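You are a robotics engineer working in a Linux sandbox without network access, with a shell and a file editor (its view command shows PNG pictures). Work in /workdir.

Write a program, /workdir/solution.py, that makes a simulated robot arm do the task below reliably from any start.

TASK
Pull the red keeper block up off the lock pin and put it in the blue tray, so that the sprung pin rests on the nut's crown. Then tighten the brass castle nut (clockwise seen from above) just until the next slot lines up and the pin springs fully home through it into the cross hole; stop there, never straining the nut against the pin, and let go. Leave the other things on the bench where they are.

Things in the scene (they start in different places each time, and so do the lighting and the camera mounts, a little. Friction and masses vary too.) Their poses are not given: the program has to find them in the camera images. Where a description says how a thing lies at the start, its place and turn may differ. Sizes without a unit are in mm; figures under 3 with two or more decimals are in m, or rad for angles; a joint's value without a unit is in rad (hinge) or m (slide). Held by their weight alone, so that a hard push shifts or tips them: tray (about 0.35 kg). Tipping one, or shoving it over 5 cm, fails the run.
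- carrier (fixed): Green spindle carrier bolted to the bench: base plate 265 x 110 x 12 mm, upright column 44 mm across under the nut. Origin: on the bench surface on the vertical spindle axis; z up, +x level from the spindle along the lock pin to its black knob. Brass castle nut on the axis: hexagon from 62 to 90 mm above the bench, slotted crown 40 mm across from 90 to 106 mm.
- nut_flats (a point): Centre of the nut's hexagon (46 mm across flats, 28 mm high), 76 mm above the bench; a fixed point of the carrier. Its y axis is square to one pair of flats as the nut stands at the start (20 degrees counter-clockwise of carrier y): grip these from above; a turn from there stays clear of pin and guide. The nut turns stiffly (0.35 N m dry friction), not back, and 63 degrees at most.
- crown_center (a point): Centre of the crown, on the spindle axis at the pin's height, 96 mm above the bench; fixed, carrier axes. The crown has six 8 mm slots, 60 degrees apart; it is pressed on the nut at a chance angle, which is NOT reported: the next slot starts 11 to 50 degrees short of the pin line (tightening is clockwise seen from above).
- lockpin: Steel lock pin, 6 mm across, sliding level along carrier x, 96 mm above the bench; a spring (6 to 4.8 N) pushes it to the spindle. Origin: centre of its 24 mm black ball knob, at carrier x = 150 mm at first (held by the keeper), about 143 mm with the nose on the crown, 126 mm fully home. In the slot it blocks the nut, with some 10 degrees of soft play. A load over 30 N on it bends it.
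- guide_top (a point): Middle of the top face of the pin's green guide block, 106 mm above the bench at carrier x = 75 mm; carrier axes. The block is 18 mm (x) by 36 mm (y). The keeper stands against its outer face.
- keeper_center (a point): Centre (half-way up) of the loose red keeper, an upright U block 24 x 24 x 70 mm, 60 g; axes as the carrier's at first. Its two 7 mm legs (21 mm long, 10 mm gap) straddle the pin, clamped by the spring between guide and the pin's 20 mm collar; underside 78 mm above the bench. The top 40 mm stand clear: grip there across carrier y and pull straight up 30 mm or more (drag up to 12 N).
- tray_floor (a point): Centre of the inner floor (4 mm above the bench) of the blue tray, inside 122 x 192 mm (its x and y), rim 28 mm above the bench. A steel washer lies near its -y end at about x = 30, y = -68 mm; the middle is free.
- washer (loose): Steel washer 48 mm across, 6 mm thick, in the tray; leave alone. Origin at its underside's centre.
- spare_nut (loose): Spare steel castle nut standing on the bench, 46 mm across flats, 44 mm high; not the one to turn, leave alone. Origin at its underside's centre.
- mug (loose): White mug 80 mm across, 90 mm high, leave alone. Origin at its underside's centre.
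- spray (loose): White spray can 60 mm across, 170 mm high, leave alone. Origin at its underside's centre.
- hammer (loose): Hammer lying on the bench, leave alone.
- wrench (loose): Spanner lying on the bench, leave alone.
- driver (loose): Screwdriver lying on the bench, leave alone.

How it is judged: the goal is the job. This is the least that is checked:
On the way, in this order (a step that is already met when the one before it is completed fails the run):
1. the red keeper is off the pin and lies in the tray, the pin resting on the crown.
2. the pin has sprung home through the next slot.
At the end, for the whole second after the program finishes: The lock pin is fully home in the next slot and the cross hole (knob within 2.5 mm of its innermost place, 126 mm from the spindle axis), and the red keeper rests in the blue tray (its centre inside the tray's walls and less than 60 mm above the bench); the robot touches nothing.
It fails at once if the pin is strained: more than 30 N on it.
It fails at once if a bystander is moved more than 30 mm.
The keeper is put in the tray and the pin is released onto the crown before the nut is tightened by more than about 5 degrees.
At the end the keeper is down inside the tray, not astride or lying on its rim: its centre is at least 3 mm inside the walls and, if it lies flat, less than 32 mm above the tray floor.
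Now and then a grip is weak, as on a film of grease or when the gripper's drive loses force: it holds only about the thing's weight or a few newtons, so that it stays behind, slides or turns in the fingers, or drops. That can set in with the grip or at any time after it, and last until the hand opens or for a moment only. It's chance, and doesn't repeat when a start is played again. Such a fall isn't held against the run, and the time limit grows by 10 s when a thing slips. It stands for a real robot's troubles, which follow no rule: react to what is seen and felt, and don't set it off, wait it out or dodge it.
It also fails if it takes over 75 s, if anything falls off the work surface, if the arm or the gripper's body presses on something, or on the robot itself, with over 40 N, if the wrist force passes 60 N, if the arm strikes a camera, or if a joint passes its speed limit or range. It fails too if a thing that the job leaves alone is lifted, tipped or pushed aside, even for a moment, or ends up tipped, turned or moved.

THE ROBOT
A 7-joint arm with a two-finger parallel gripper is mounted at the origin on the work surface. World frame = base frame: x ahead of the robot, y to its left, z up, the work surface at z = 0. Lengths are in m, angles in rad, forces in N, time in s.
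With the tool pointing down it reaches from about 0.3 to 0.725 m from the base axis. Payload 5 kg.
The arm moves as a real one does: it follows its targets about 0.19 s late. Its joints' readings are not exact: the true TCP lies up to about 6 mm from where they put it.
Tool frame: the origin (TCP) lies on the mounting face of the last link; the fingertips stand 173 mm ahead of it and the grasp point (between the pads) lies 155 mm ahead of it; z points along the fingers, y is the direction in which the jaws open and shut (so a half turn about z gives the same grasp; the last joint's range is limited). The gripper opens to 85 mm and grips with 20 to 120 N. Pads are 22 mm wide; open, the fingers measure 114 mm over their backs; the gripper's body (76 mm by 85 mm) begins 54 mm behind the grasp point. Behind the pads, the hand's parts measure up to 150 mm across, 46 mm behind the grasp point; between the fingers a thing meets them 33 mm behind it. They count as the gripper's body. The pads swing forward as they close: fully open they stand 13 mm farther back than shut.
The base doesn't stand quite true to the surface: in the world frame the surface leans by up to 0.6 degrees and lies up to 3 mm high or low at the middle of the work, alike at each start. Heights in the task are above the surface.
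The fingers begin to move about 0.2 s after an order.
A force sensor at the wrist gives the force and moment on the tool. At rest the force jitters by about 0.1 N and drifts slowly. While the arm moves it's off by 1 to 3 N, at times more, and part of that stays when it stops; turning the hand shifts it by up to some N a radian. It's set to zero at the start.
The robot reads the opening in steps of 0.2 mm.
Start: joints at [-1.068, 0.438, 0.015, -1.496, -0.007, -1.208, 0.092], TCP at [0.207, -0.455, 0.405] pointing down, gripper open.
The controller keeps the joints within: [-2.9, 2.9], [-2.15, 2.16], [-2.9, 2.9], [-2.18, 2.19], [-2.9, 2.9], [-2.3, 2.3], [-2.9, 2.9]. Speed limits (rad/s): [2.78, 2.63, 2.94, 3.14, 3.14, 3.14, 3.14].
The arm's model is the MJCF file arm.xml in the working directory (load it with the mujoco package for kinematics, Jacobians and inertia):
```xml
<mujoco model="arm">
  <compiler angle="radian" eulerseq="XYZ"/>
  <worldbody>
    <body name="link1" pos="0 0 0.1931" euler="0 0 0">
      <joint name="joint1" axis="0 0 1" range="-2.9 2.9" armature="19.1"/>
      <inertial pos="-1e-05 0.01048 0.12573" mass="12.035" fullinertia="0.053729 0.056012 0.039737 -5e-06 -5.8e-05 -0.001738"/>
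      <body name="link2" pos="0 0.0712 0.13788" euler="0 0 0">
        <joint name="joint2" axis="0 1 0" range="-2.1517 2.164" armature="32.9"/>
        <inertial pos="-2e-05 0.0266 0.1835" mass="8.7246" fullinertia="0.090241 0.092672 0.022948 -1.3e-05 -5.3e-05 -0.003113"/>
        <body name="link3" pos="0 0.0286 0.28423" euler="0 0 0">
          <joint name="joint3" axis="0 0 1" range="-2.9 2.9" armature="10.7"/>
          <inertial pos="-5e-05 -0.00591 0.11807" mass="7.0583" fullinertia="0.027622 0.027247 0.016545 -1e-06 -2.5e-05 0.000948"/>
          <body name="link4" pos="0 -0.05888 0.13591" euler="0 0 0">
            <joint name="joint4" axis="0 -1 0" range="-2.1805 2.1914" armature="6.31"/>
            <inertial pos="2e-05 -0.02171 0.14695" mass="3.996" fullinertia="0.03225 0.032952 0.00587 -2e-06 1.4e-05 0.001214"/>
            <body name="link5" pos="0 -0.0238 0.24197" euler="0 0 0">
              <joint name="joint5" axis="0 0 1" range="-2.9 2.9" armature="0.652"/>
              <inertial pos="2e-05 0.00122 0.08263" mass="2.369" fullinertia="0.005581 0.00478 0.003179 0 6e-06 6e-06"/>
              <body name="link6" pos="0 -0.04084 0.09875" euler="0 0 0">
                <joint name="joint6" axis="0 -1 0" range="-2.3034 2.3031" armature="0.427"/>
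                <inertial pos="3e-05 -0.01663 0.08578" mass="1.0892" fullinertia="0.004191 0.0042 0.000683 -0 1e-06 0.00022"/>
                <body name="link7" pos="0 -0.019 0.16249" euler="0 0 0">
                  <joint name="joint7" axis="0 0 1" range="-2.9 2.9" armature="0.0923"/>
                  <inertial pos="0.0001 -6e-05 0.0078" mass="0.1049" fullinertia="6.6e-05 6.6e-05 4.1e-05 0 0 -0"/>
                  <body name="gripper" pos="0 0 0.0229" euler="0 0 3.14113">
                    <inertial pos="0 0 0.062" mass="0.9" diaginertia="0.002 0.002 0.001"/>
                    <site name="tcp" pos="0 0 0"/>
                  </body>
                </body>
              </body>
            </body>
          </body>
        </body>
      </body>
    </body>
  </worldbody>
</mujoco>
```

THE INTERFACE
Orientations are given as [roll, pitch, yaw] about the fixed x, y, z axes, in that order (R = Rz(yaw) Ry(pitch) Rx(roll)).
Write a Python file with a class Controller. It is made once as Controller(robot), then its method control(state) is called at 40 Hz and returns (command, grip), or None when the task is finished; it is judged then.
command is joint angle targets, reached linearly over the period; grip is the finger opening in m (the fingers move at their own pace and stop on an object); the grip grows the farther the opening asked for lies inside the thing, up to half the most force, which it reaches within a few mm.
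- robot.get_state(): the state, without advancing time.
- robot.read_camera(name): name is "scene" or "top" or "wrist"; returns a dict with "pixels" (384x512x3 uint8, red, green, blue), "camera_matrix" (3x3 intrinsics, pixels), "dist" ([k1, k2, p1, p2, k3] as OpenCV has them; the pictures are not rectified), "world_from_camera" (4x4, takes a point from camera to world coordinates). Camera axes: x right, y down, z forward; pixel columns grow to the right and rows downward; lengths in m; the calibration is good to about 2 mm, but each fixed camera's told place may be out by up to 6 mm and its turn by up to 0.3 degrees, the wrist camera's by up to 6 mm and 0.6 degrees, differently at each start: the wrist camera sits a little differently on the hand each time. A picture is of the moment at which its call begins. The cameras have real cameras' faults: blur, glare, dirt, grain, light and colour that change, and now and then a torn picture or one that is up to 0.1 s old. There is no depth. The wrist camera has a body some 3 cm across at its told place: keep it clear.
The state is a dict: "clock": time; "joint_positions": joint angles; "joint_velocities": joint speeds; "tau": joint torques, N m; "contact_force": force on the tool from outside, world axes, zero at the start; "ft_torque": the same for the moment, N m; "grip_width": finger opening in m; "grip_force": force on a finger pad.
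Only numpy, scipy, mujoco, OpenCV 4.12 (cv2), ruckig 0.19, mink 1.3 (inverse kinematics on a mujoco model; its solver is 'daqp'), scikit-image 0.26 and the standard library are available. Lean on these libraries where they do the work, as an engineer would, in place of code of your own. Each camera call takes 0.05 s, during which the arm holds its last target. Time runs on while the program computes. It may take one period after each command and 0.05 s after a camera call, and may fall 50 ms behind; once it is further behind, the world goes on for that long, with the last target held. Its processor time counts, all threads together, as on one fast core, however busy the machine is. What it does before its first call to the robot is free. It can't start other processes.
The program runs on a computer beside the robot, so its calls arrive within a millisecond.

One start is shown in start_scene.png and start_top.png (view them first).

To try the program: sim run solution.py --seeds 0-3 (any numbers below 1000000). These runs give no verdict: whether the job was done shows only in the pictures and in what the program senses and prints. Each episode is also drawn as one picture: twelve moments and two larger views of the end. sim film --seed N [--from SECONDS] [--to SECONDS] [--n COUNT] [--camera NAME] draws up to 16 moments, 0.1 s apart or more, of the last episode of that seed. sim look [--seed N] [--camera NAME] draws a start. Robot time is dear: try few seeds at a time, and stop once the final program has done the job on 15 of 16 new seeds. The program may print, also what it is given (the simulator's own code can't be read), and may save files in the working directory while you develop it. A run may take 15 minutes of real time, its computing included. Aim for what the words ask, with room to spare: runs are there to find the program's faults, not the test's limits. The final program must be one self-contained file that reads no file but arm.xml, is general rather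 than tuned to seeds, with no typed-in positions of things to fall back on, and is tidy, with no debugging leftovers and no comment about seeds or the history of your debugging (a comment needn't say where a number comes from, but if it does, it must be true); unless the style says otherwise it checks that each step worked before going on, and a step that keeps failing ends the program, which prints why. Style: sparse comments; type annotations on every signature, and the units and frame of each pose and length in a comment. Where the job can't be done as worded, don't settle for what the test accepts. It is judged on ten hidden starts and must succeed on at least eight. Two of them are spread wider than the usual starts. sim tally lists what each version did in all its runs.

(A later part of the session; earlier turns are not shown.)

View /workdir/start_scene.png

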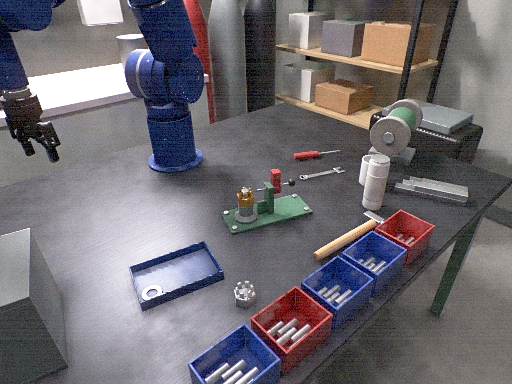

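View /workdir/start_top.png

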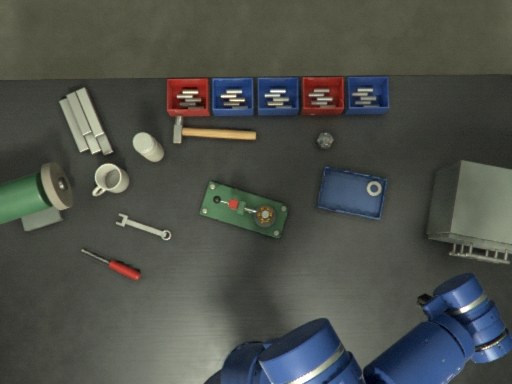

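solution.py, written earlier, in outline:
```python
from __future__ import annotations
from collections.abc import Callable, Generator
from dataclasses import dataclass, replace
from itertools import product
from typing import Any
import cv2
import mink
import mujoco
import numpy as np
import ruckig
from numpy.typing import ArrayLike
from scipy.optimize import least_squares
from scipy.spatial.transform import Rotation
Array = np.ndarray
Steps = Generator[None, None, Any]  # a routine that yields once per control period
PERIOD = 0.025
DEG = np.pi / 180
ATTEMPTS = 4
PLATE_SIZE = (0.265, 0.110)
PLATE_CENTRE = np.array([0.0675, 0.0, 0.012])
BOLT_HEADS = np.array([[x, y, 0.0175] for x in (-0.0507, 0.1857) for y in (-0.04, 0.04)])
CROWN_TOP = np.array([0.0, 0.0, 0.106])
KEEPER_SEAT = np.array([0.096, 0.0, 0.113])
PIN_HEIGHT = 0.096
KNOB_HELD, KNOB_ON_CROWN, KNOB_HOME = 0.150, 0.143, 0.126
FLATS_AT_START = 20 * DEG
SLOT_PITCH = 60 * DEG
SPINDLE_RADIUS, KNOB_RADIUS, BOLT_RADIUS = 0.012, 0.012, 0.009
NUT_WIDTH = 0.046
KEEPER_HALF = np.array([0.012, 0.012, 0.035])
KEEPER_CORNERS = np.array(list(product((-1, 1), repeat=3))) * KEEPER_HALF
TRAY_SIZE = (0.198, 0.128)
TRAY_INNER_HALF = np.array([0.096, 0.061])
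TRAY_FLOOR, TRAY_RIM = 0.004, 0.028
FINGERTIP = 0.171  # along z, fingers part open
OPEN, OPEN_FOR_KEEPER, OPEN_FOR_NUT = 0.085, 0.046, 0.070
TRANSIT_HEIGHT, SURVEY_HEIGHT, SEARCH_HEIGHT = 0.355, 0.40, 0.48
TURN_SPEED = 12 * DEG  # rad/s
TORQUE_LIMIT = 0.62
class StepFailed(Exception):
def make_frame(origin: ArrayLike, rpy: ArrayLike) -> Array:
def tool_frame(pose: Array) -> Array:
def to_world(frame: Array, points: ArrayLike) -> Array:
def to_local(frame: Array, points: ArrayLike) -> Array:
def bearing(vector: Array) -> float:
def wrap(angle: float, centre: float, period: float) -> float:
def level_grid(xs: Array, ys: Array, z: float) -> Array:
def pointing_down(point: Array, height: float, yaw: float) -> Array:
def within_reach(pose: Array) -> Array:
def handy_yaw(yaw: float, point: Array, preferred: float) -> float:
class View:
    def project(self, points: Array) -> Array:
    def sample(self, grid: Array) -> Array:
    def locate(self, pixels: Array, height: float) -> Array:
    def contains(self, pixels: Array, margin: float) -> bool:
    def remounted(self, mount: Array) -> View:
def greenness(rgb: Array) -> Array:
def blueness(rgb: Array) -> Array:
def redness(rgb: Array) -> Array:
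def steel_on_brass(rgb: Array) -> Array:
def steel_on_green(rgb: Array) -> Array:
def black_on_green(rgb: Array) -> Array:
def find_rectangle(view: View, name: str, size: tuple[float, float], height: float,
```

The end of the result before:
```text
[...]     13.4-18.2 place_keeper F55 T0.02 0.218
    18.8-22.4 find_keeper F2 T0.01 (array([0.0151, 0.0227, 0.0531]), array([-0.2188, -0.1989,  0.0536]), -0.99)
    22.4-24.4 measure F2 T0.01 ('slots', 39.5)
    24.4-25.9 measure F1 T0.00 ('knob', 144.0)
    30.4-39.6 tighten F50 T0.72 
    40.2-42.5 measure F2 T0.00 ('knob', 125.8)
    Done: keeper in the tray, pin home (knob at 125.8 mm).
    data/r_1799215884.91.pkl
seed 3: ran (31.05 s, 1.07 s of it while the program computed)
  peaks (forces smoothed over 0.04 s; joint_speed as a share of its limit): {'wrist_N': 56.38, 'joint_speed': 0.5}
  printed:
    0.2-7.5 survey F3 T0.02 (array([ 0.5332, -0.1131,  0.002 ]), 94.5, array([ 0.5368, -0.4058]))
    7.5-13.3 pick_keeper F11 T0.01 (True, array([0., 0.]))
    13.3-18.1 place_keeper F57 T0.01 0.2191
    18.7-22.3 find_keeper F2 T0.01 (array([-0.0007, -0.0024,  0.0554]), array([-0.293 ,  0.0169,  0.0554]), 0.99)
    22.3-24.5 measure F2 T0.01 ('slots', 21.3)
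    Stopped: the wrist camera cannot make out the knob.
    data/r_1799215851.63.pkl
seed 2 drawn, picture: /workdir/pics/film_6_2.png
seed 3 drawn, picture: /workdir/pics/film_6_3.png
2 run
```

```bash
cd /workdir; python -c "import matplotlib" ; cat > an.py <<'E'
import pickle,glob,cv2,numpy as np
from solution import *
np.set_printoptions(precision=2,suppress=True,linewidth=170,threshold=100000)
def load(f): 
    L=pickle.load(open(f,'rb'));L['st']=np.array(L['st']);L['V']=[View(p[3].astype('f'),*p[4:7]) for p in L['pics']];return L
def plot(t,rows,W=1500,H=190):
    out=[]
    for name,Y in rows:
        Y=np.array(Y).reshape(len(t),-1);im=np.full((H,W,3),255,'uint8');lo,hi=Y.min(),Y.max()+1e-9
        X=lambda x:(60+(x-t[0])/(t[-1]-t[0])*(W-70));Z=lambda y:(H-12-(y-lo)/(hi-lo)*(H-26))
        for k in range(int(t[0])+1,int(t[-1])+1): cv2.line(im,(int(X(k)),0),(int(X(k)),H),(225,)*3);cv2.putText(im,str(k),(int(X(k)),H-2),0,.4,0)
        for y in np.linspace(lo,hi,5): cv2.line(im,(60,int(Z(y))),(W,int(Z(y))),(225,)*3);cv2.putText(im,f'{y:.2f}',(0,int(Z(y))),0,.4,0)
        for y,c in zip(Y.T,[(0,0,220),(0,150,0),(220,0,0)]): cv2.polylines(im,[np.c_[X(t),Z(y)].astype('int32')],False,c,1,cv2.LINE_AA)
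        cv2.putText(im,name,(70,14),0,.5,0);out.append(im)
    return np.vstack(out)
def trace(L,a,b,**k):
    A=L['st'];A=A[(A[:,0]>a)&(A[:,0]<b)];c,s=np.cos(A[:,6]),np.sin(A[:,6])
    return plot(A[:,0],[('F tool x,y,z',np.c_[c*A[:,7]+s*A[:,8],-s*A[:,7]+c*A[:,8],A[:,9]]),('Tz',A[:,12]),('yaw',(A[0,6]-A[:,6])/DEG),('xy',(A[:,1:3]-A[0,1:3])*1e3),('width',A[:,13].clip(0,.052)*1e3),('gf',A[:,14])],**k)
def sheet(ims,n):
    ims=list(ims);ims+=[ims[0]*0]*(-len(ims)%n);return np.vstack([np.hstack(ims[i:i+n]) for i in range(0,len(ims),n)])[...,::-1]
E
python -c "
from an import *
L=load('data/r_1799215884.91.pkl');cv2.imwrite('p.png',trace(L,29,40.3))
A=L['st'];B=A[(A[:,0]>17.5)&(A[:,0]<18.5)];print(np.c_[B[:,0],B[:,3]*1e3,B[:,7:10],B[:,14]])
M=load('data/r_1799215851.63.pkl')
print([(round(p[0],1),round(p[7][5]/DEG-88.9,1)) for p in L['pics']])
P=L['pics'];cv2.imwrite('m.png',sheet([p[3] for p in P[5:7]+P[8:10]+P[10::2]+P[-2:]]+[p[3] for p in M['pics'][-4:]],4))
"
```

View /workdir/p.png

View /workdir/m.png

```text
[[ 17.51 223.66  -0.16   0.02  -0.63  59.68]
 [ 17.53 223.04  -0.09   0.18  -0.39  59.68]
 [ 17.56 222.41  -0.07   0.2   -0.17  59.68]
 [ 17.58 221.79  -0.04   0.05  -0.06  59.68]
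 [ 17.61 221.16  -0.02  -0.05   0.17  59.68]
 [ 17.63 220.54  -0.14  -0.18   0.18  59.68]
 [ 17.66 219.91  -0.33  -0.17   0.09  59.68]
 [ 17.68 219.29  -0.39  -0.11  -0.11  59.68]
 [ 17.71 218.66  -0.26  -0.31  -0.18  59.68]
 [ 17.73 218.04  -0.38  -0.22  -0.24  59.68]
 [ 17.76 217.41  -0.39  -0.14  -0.31  59.68]
 [ 17.78 216.79  -0.61   0.03  -0.22  59.68]
 [ 17.81 216.16  -0.52   0.17  -0.03  59.68]
 [ 17.83 215.54  -0.41   0.26   0.01  59.68]
 [ 17.86 214.91  -0.58   0.24   0.18  59.68]
 [ 17.88 214.29  -0.53   0.15   0.06  59.68]
 [ 17.91 213.66  -0.57   0.01   0.15  59.68]
 [ 17.93 213.04  -0.58  -0.07   0.03  59.68]
 [ 17.96 212.41  -0.56  -0.08  -0.06  59.68]
 [ 17.98 218.04  -2.06   1.56  12.93  63.43]
 [ 18.01 218.04  -3.53   3.42  30.57  66.06]
 [ 18.03 218.04  -4.26   4.58  43.11  67.12]
 [ 18.06 218.04  -4.6    5.27  48.86  67.12]
 [ 18.08 218.04  -4.65   5.55  51.76  67.12]
 [ 18.11 218.04  -4.75   5.71  53.19  67.12]
 [ 18.13 218.04  -4.8    5.78  53.92  67.12]
 [ 18.16 218.04  -4.72   5.8   54.33  67.12]
 [ 18.18 218.04  -4.8    5.81  54.48  67.12]
 [ 18.21 218.04  -4.83   5.79  54.61  67.12]
 [ 18.23 218.04  -4.82   5.79  54.68  67.12]
 [ 18.26 218.04  -4.76   5.82  54.75  67.12]
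 [ 18.28 218.04  -4.82   5.85  54.73  67.12]
 [ 18.31 218.04  -4.77   5.88  54.77  67.12]
 [ 18.33 218.04  -4.83   5.89  54.7   67.12]
 [ 18.36 218.04  -4.86   5.82  54.77  67.12]
 [ 18.38 218.04  -4.77   5.75  54.76  67.12]
 [ 18.41 218.04  -4.7    5.84  54.82  67.12]
 [ 18.43 218.04  -4.74   5.82  54.8   67.12]
 [ 18.46 218.04  -2.74   3.61  26.97   0.  ]
 [ 18.48 218.04  -1.33   1.97  13.71   0.  ]]
[(0.0, np.float64(-154.4)), (0.0, np.float64(-154.4)), (3.2, np.float64(-199.9)), (5.4, np.float64(-109.9)), (7.6, np.float64(-19.9)), (21.0, np.float64(1.1)), (22.4, np.float64(1.1)), (24.4, np.float64(-20.0)), (25.9, np.float64(-20.0)), (30.4, np.float64(-0.0)), (34.5, np.float64(-30.0)), (35.1, np.float64(-32.0)), (35.7, np.float64(-34.0)), (36.3, np.float64(-36.0)), (36.9, np.float64(-38.0)), (37.5, np.float64(-40.0)), (38.1, np.float64(-42.0)), (38.7, np.float64(-44.0)), (39.3, np.float64(-46.0)), (39.6, np.float64(-44.0)), (42.5, np.float64(-20.0))]
Traceback (most recent call last):
  File "<string>", line 1, in <module>
    import matplotlib
ModuleNotFoundError: No module named 'matplotlib'
```

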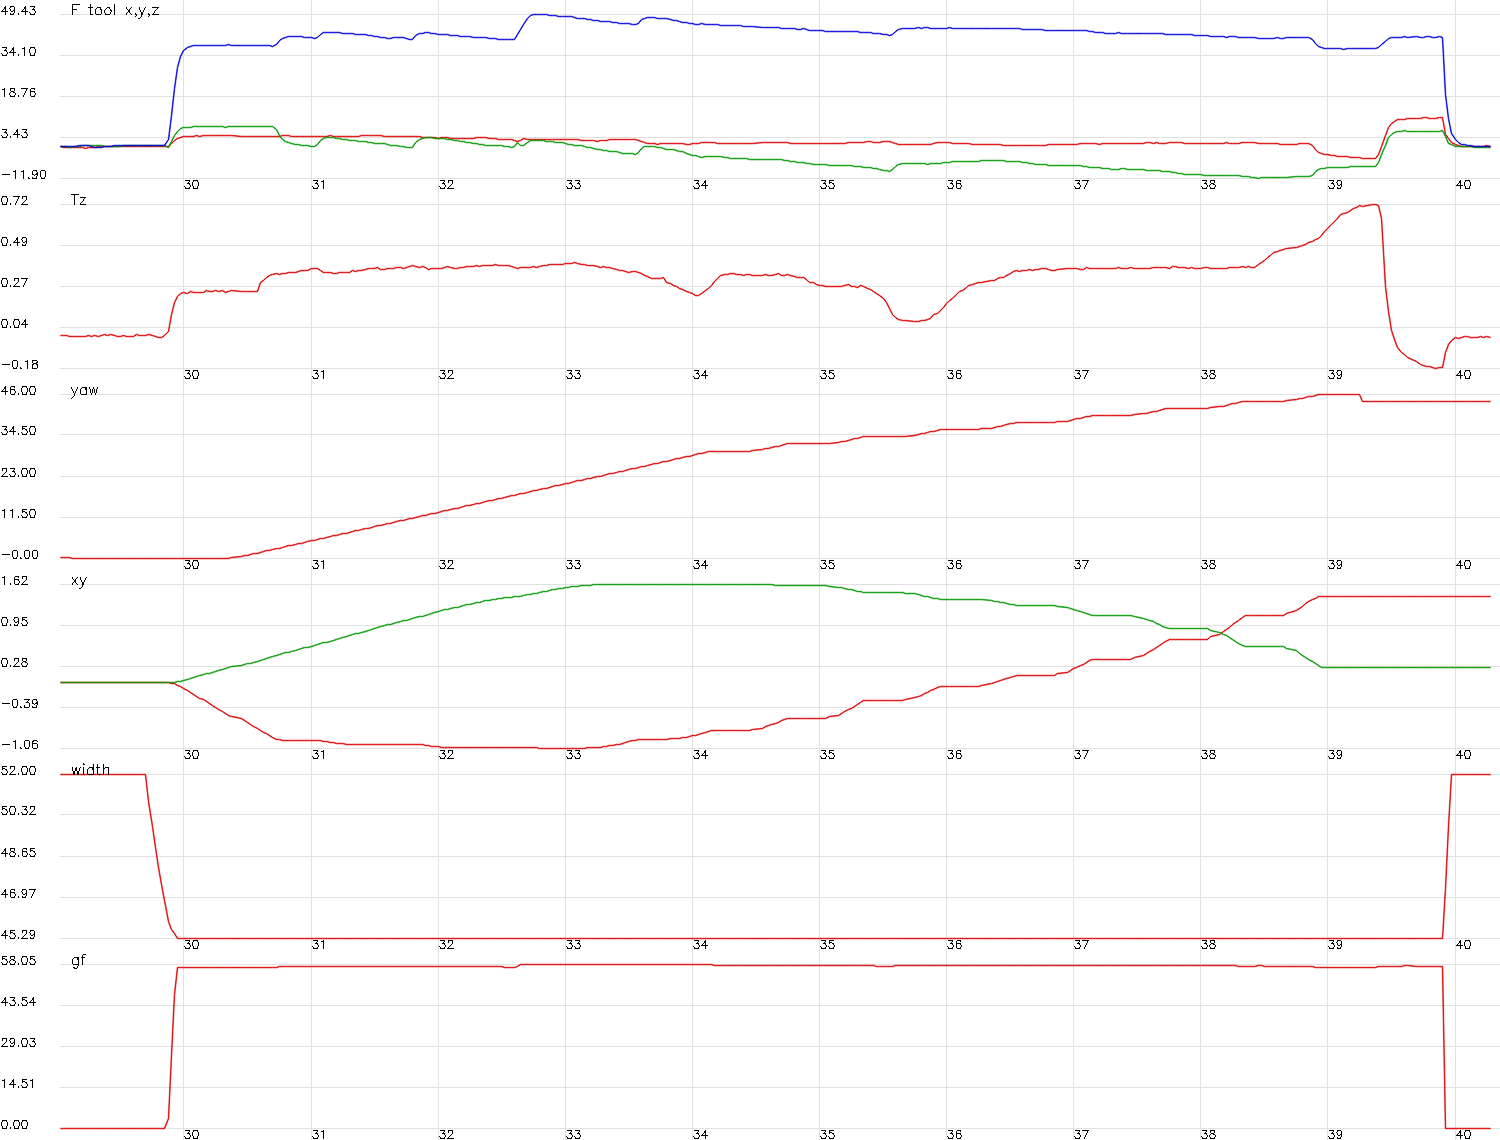

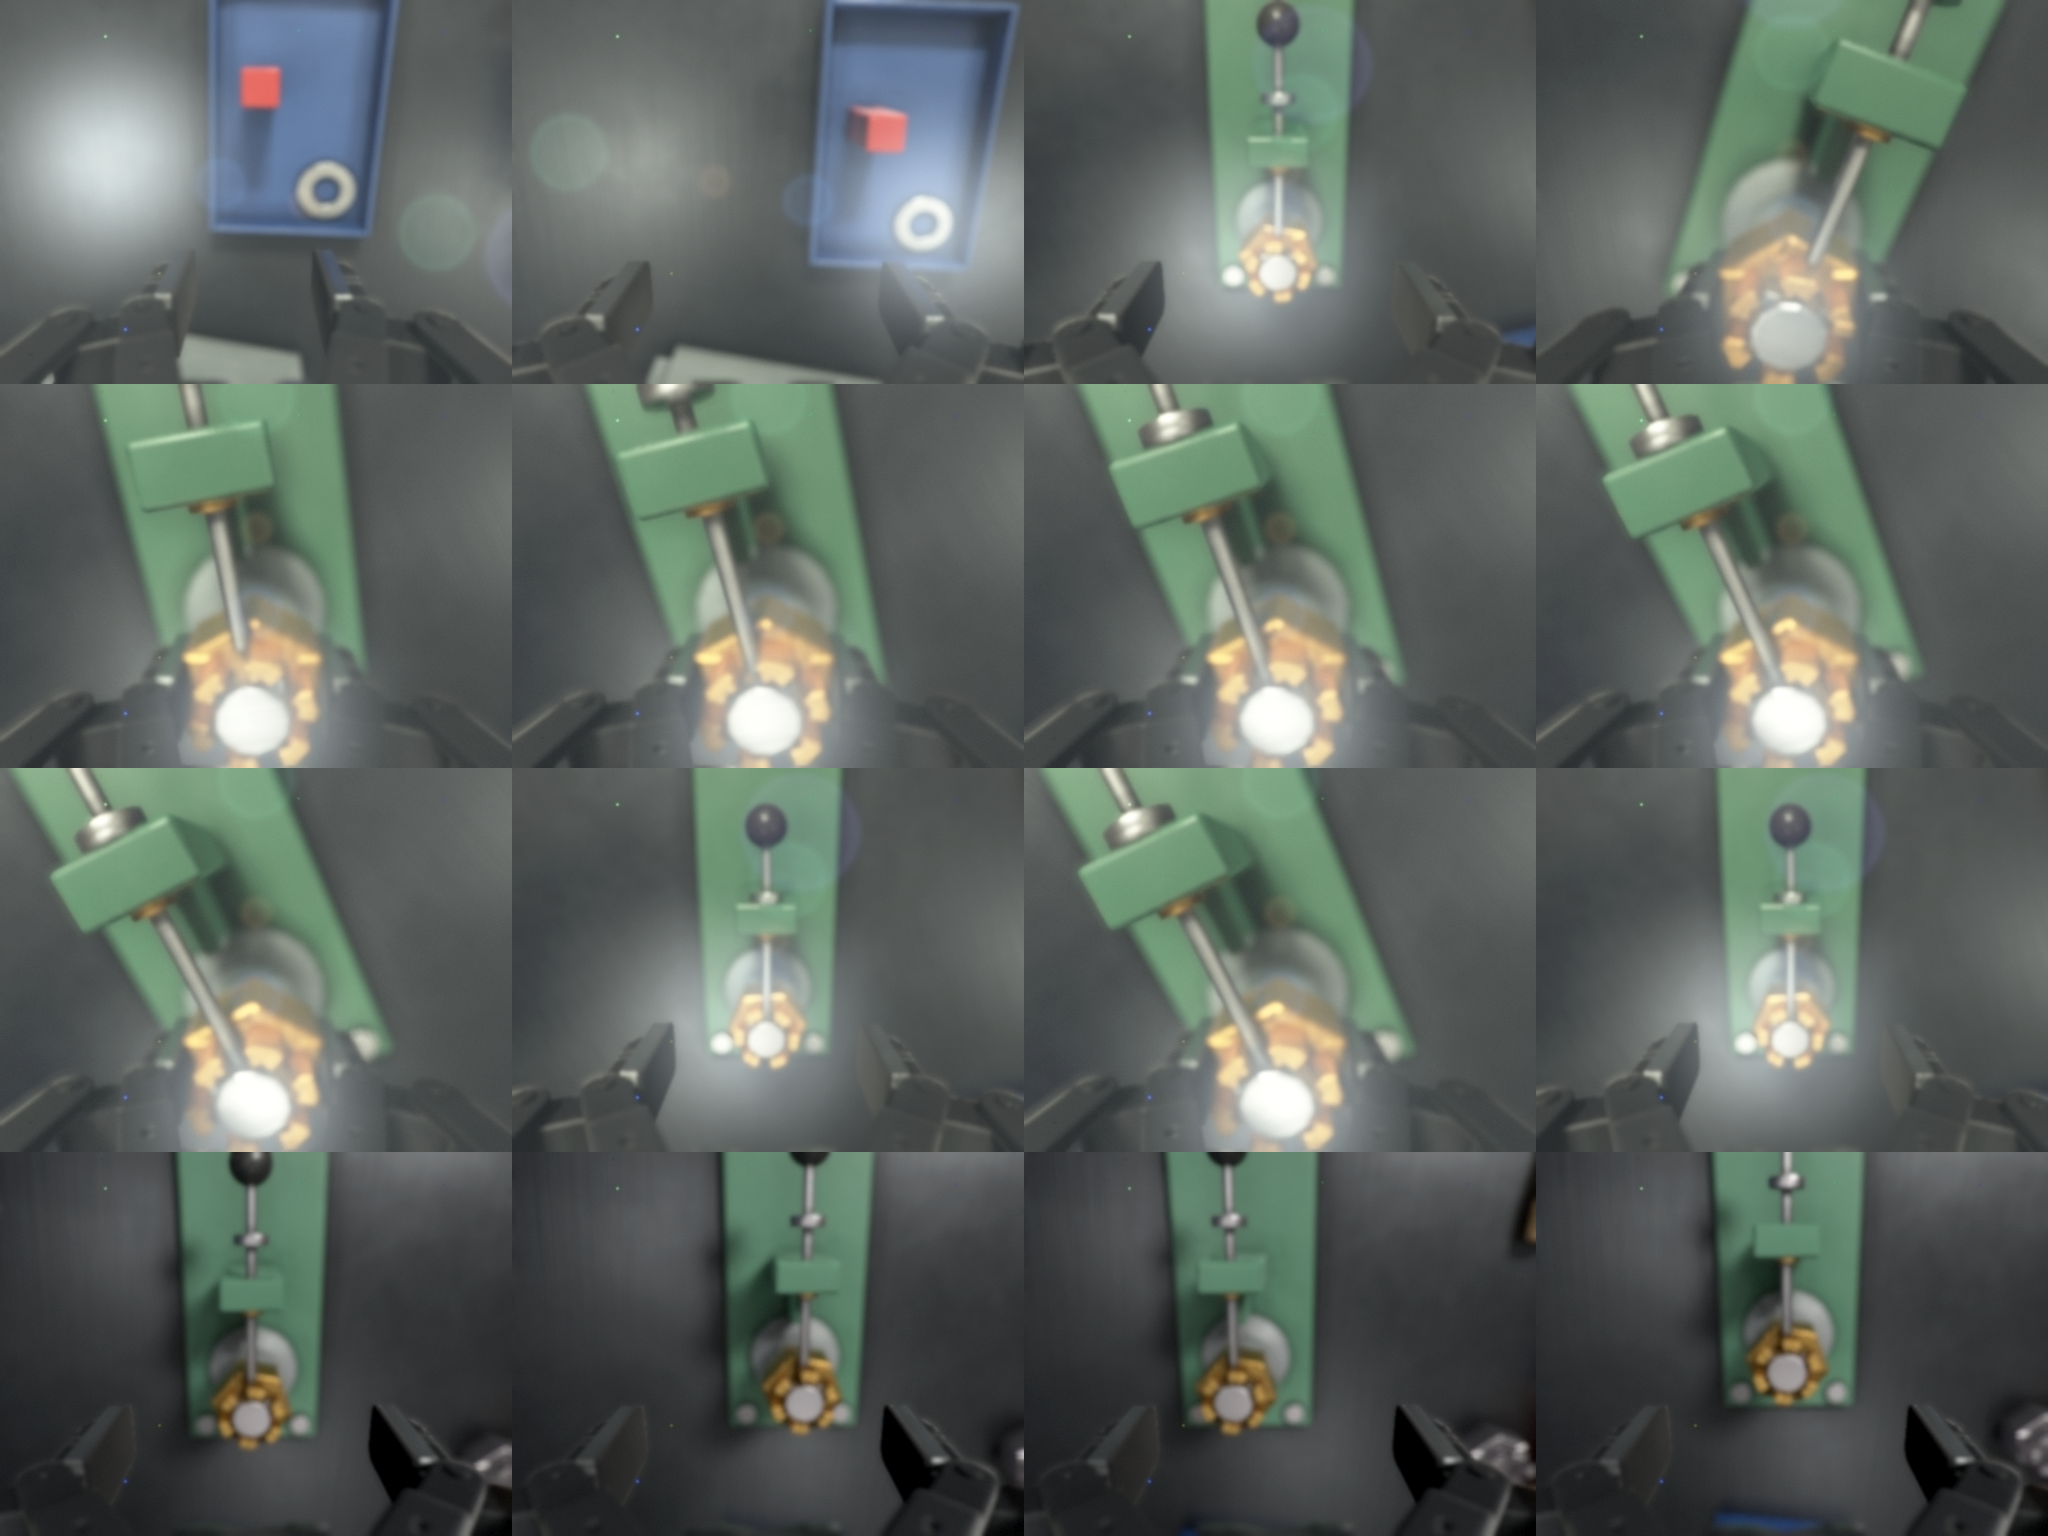

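```bash
cd /workdir; cat >> an.py <<'E'
_m=mujoco.MjModel.from_xml_path('arm.xml');_d=mujoco.MjData(_m)
def fk(Q):
    o=[]
    for q in Q: _d.qpos[:]=q;mujoco.mj_kinematics(_m,_d);o.append(np.r_[_d.site_xpos[0],np.arctan2(_d.site_xmat[0][3],_d.site_xmat[0][0])])
    return np.array(o)
E
python -c "
from an import *
L=load('data/r_1799215884.91.pkl');A=L['st']
for a,b,k in ((17.85,18.3,1),(29.7,30.1,1),(30.1,34,8)):
  B=A[(A[:,0]>a)&(A[:,0]<b)][::k];F=fk(B[:,16:]);print(np.c_[B[:,0],B[:,1:4]*1e3,F[:,:3]*1e3,(B[:,6]-F[:,3])/DEG,B[:,7:10],B[:,13]*1e3,B[:,14],B[:,15]*1e3])
"
```

```text
[[  17.86  599.08 -328.77  214.91  599.05 -328.81  219.93    0.01   -0.58    0.24    0.18   23.32   59.68   12.  ]
 [  17.88  599.08 -328.77  214.29  599.04 -328.81  219.3     0.01   -0.53    0.15    0.06   23.32   59.68   12.  ]
 [  17.91  599.08 -328.77  213.66  599.04 -328.8   218.67    0.01   -0.57    0.01    0.15   23.32   59.68   12.  ]
 [  17.93  599.08 -328.77  213.04  599.04 -328.8   218.05    0.01   -0.58   -0.07    0.03   23.32   59.68   12.  ]
 [  17.96  599.08 -328.77  212.41  599.04 -328.81  217.43    0.01   -0.56   -0.08   -0.06   23.32   59.68   12.  ]
 [  17.98  599.08 -328.77  218.04  599.05 -328.83  216.89    0.01   -2.06    1.56   12.93   23.32   63.43   12.  ]
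 [  18.01  599.08 -328.77  218.04  599.05 -328.87  216.77    0.01   -3.53    3.42   30.57   23.32   66.06   12.  ]
 [  18.03  599.08 -328.77  218.04  599.06 -328.88  216.72    0.01   -4.26    4.58   43.11   23.32   67.12   12.  ]
 [  18.06  599.08 -328.77  218.04  599.06 -328.88  216.72    0.01   -4.6     5.27   48.86   23.32   67.12   12.  ]
 [  18.08  599.08 -328.77  218.04  599.06 -328.88  216.72    0.01   -4.65    5.55   51.76   23.32   67.12   12.  ]
 [  18.11  599.08 -328.77  218.04  599.06 -328.88  216.72    0.01   -4.75    5.71   53.19   23.32   67.12   12.  ]
 [  18.13  599.08 -328.77  218.04  599.06 -328.88  216.73    0.01   -4.8     5.78   53.92   23.32   67.12   12.  ]
 [  18.16  599.08 -328.77  218.04  599.06 -328.88  216.72    0.01   -4.72    5.8    54.33   23.32   67.12   12.  ]
 [  18.18  599.08 -328.77  218.04  599.06 -328.88  216.72    0.01   -4.8     5.81   54.48   23.32   67.12   12.  ]
 [  18.21  599.08 -328.77  218.04  599.06 -328.88  216.72    0.01   -4.83    5.79   54.61   23.32   67.12   23.32]
 [  18.23  599.08 -328.77  218.04  599.06 -328.88  216.72    0.01   -4.82    5.79   54.68   23.32   67.12   25.84]
 [  18.26  599.08 -328.77  218.04  599.06 -328.88  216.72    0.01   -4.76    5.82   54.75   23.32   67.12   28.36]
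 [  18.28  599.08 -328.77  218.04  599.06 -328.88  216.72    0.01   -4.82    5.85   54.73   23.32   67.12   30.88]]
[[ 29.73 495.82 -52.3  237.91 495.87 -52.41 237.99   0.02  -0.28  -0.07   0.27  50.87   0.    43.63]
 [ 29.75 495.82 -52.3  237.91 495.88 -52.41 237.99   0.02  -0.25  -0.09   0.23  49.85   0.    42.89]
 [ 29.77 495.82 -52.3  237.91 495.88 -52.42 237.99   0.02  -0.3   -0.05   0.17  49.01   0.    42.15]
 [ 29.8  495.82 -52.3  237.91 495.89 -52.41 237.99   0.02  -0.27  -0.06   0.16  48.16   0.    41.41]
 [ 29.82 495.82 -52.3  237.91 495.88 -52.41 237.99   0.02  -0.25  -0.06   0.17  47.49   0.    40.67]
 [ 29.85 495.82 -52.3  237.91 495.89 -52.41 237.99   0.02  -0.25   0.01   0.21  46.81   0.    39.93]
 [ 29.88 495.82 -52.3  237.91 496.02 -52.41 238.04   0.02   0.37  -0.16   2.51  45.97   3.19  39.19]
 [ 29.9  495.81 -52.3  237.91 496.02 -52.42 238.08   0.01  -1.64   0.96  11.32  45.63  25.65  38.44]
 [ 29.93 495.8  -52.3  237.91 496.03 -52.43 238.13   0.01  -3.82   2.16  21.42  45.46  47.38  37.7 ]
 [ 29.95 495.78 -52.29 237.91 496.04 -52.43 238.14   0.01  -5.47   3.11  29.47  45.29  56.85  36.96]
 [ 29.98 495.75 -52.27 237.91 496.04 -52.42 238.14   0.01  -6.4    3.52  33.58  45.29  56.84  36.22]
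 [ 30.   495.72 -52.26 237.91 496.03 -52.43 238.14   0.01  -6.84   3.79  35.77  45.29  56.84  35.48]
 [ 30.02 495.69 -52.24 237.91 496.04 -52.43 238.14   0.01  -7.07   3.8   36.72  45.29  56.84  34.74]
 [ 30.05 495.66 -52.23 237.91 496.04 -52.42 238.13   0.01  -7.07   3.86  37.34  45.29  56.84  34.  ]
 [ 30.07 495.63 -52.22 237.91 496.04 -52.43 238.14   0.01  -7.1    3.87  37.51  45.29  56.84  34.  ]]
[[ 30.12 495.57 -52.19 237.91 496.04 -52.43 238.14   0.01  -7.19   3.94  37.66  45.29  56.84  34.  ]
 [ 30.32 495.32 -52.07 237.91 496.04 -52.43 238.14   0.01  -7.06   3.96  37.8   45.29  56.84  34.  ]
 [ 30.57 495.08 -51.95 237.91 496.04 -52.43 238.14  -1.39  -7.16   3.95  37.76  45.29  56.84  34.  ]
 [ 30.77 494.88 -51.83 237.91 496.   -52.42 238.11  -1.85  -2.28   3.98  40.37  45.29  57.17  34.  ]
 [ 30.98 494.88 -51.72 237.91 496.02 -52.42 238.12  -1.91   0.2    3.59  40.6   45.29  57.08  34.  ]
 [ 31.18 494.84 -51.6  237.91 496.05 -52.42 238.11  -1.9   -2.71   4.08  42.62  45.29  57.21  34.  ]
 [ 31.38 494.81 -51.49 237.91 496.06 -52.42 238.12  -1.89  -1.2    3.86  41.94  45.29  57.26  34.  ]
 [ 31.57 494.81 -51.37 237.91 496.07 -52.42 238.12  -1.88  -0.14   3.71  40.49  45.29  57.13  34.  ]
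 [ 31.77 494.81 -51.26 237.91 496.09 -52.42 238.12  -1.87   1.31   3.35  40.01  45.29  57.02  34.  ]
 [ 31.98 494.78 -51.15 237.91 496.11 -52.43 238.12  -1.85  -2.23   3.75  42.02  45.29  57.14  34.  ]
 [ 32.17 494.75 -51.05 237.91 496.12 -52.43 238.11  -1.84  -0.99   3.42  41.14  45.29  57.18  34.  ]
 [ 32.38 494.75 -50.96 237.91 496.14 -52.44 238.12  -1.83   0.53   3.11  40.51  45.29  57.1   34.  ]
 [ 32.58 494.76 -50.9  237.91 496.16 -52.44 238.13  -1.82   1.2    2.21  39.73  45.29  56.96  34.  ]
 [ 32.77 494.75 -50.83 237.91 496.14 -52.44 238.08  -1.82  -1.09   3.04  49.43  45.29  58.    34.  ]
 [ 32.98 494.75 -50.76 237.91 496.15 -52.45 238.09  -1.81  -0.19   2.81  48.5   45.29  58.03  34.  ]
 [ 33.17 494.75 -50.71 237.91 496.17 -52.46 238.09  -1.8    1.15   1.83  47.43  45.29  57.98  34.  ]
 [ 33.38 494.8  -50.69 237.91 496.19 -52.46 238.1   -1.79   2.76   1.31  46.33  45.29  57.86  34.  ]
 [ 33.58 494.89 -50.69 237.91 496.2  -52.47 238.09  -1.78   3.05   0.95  45.88  45.29  57.72  34.  ]
 [ 33.77 494.9  -50.69 237.91 496.22 -52.48 238.09  -1.78   1.14   0.39  47.75  45.29  57.99  34.  ]
 [ 33.98 494.94 -50.69 237.91 496.24 -52.48 238.1   -1.76   3.16  -0.96  46.04  45.29  57.82  34.  ]]
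```

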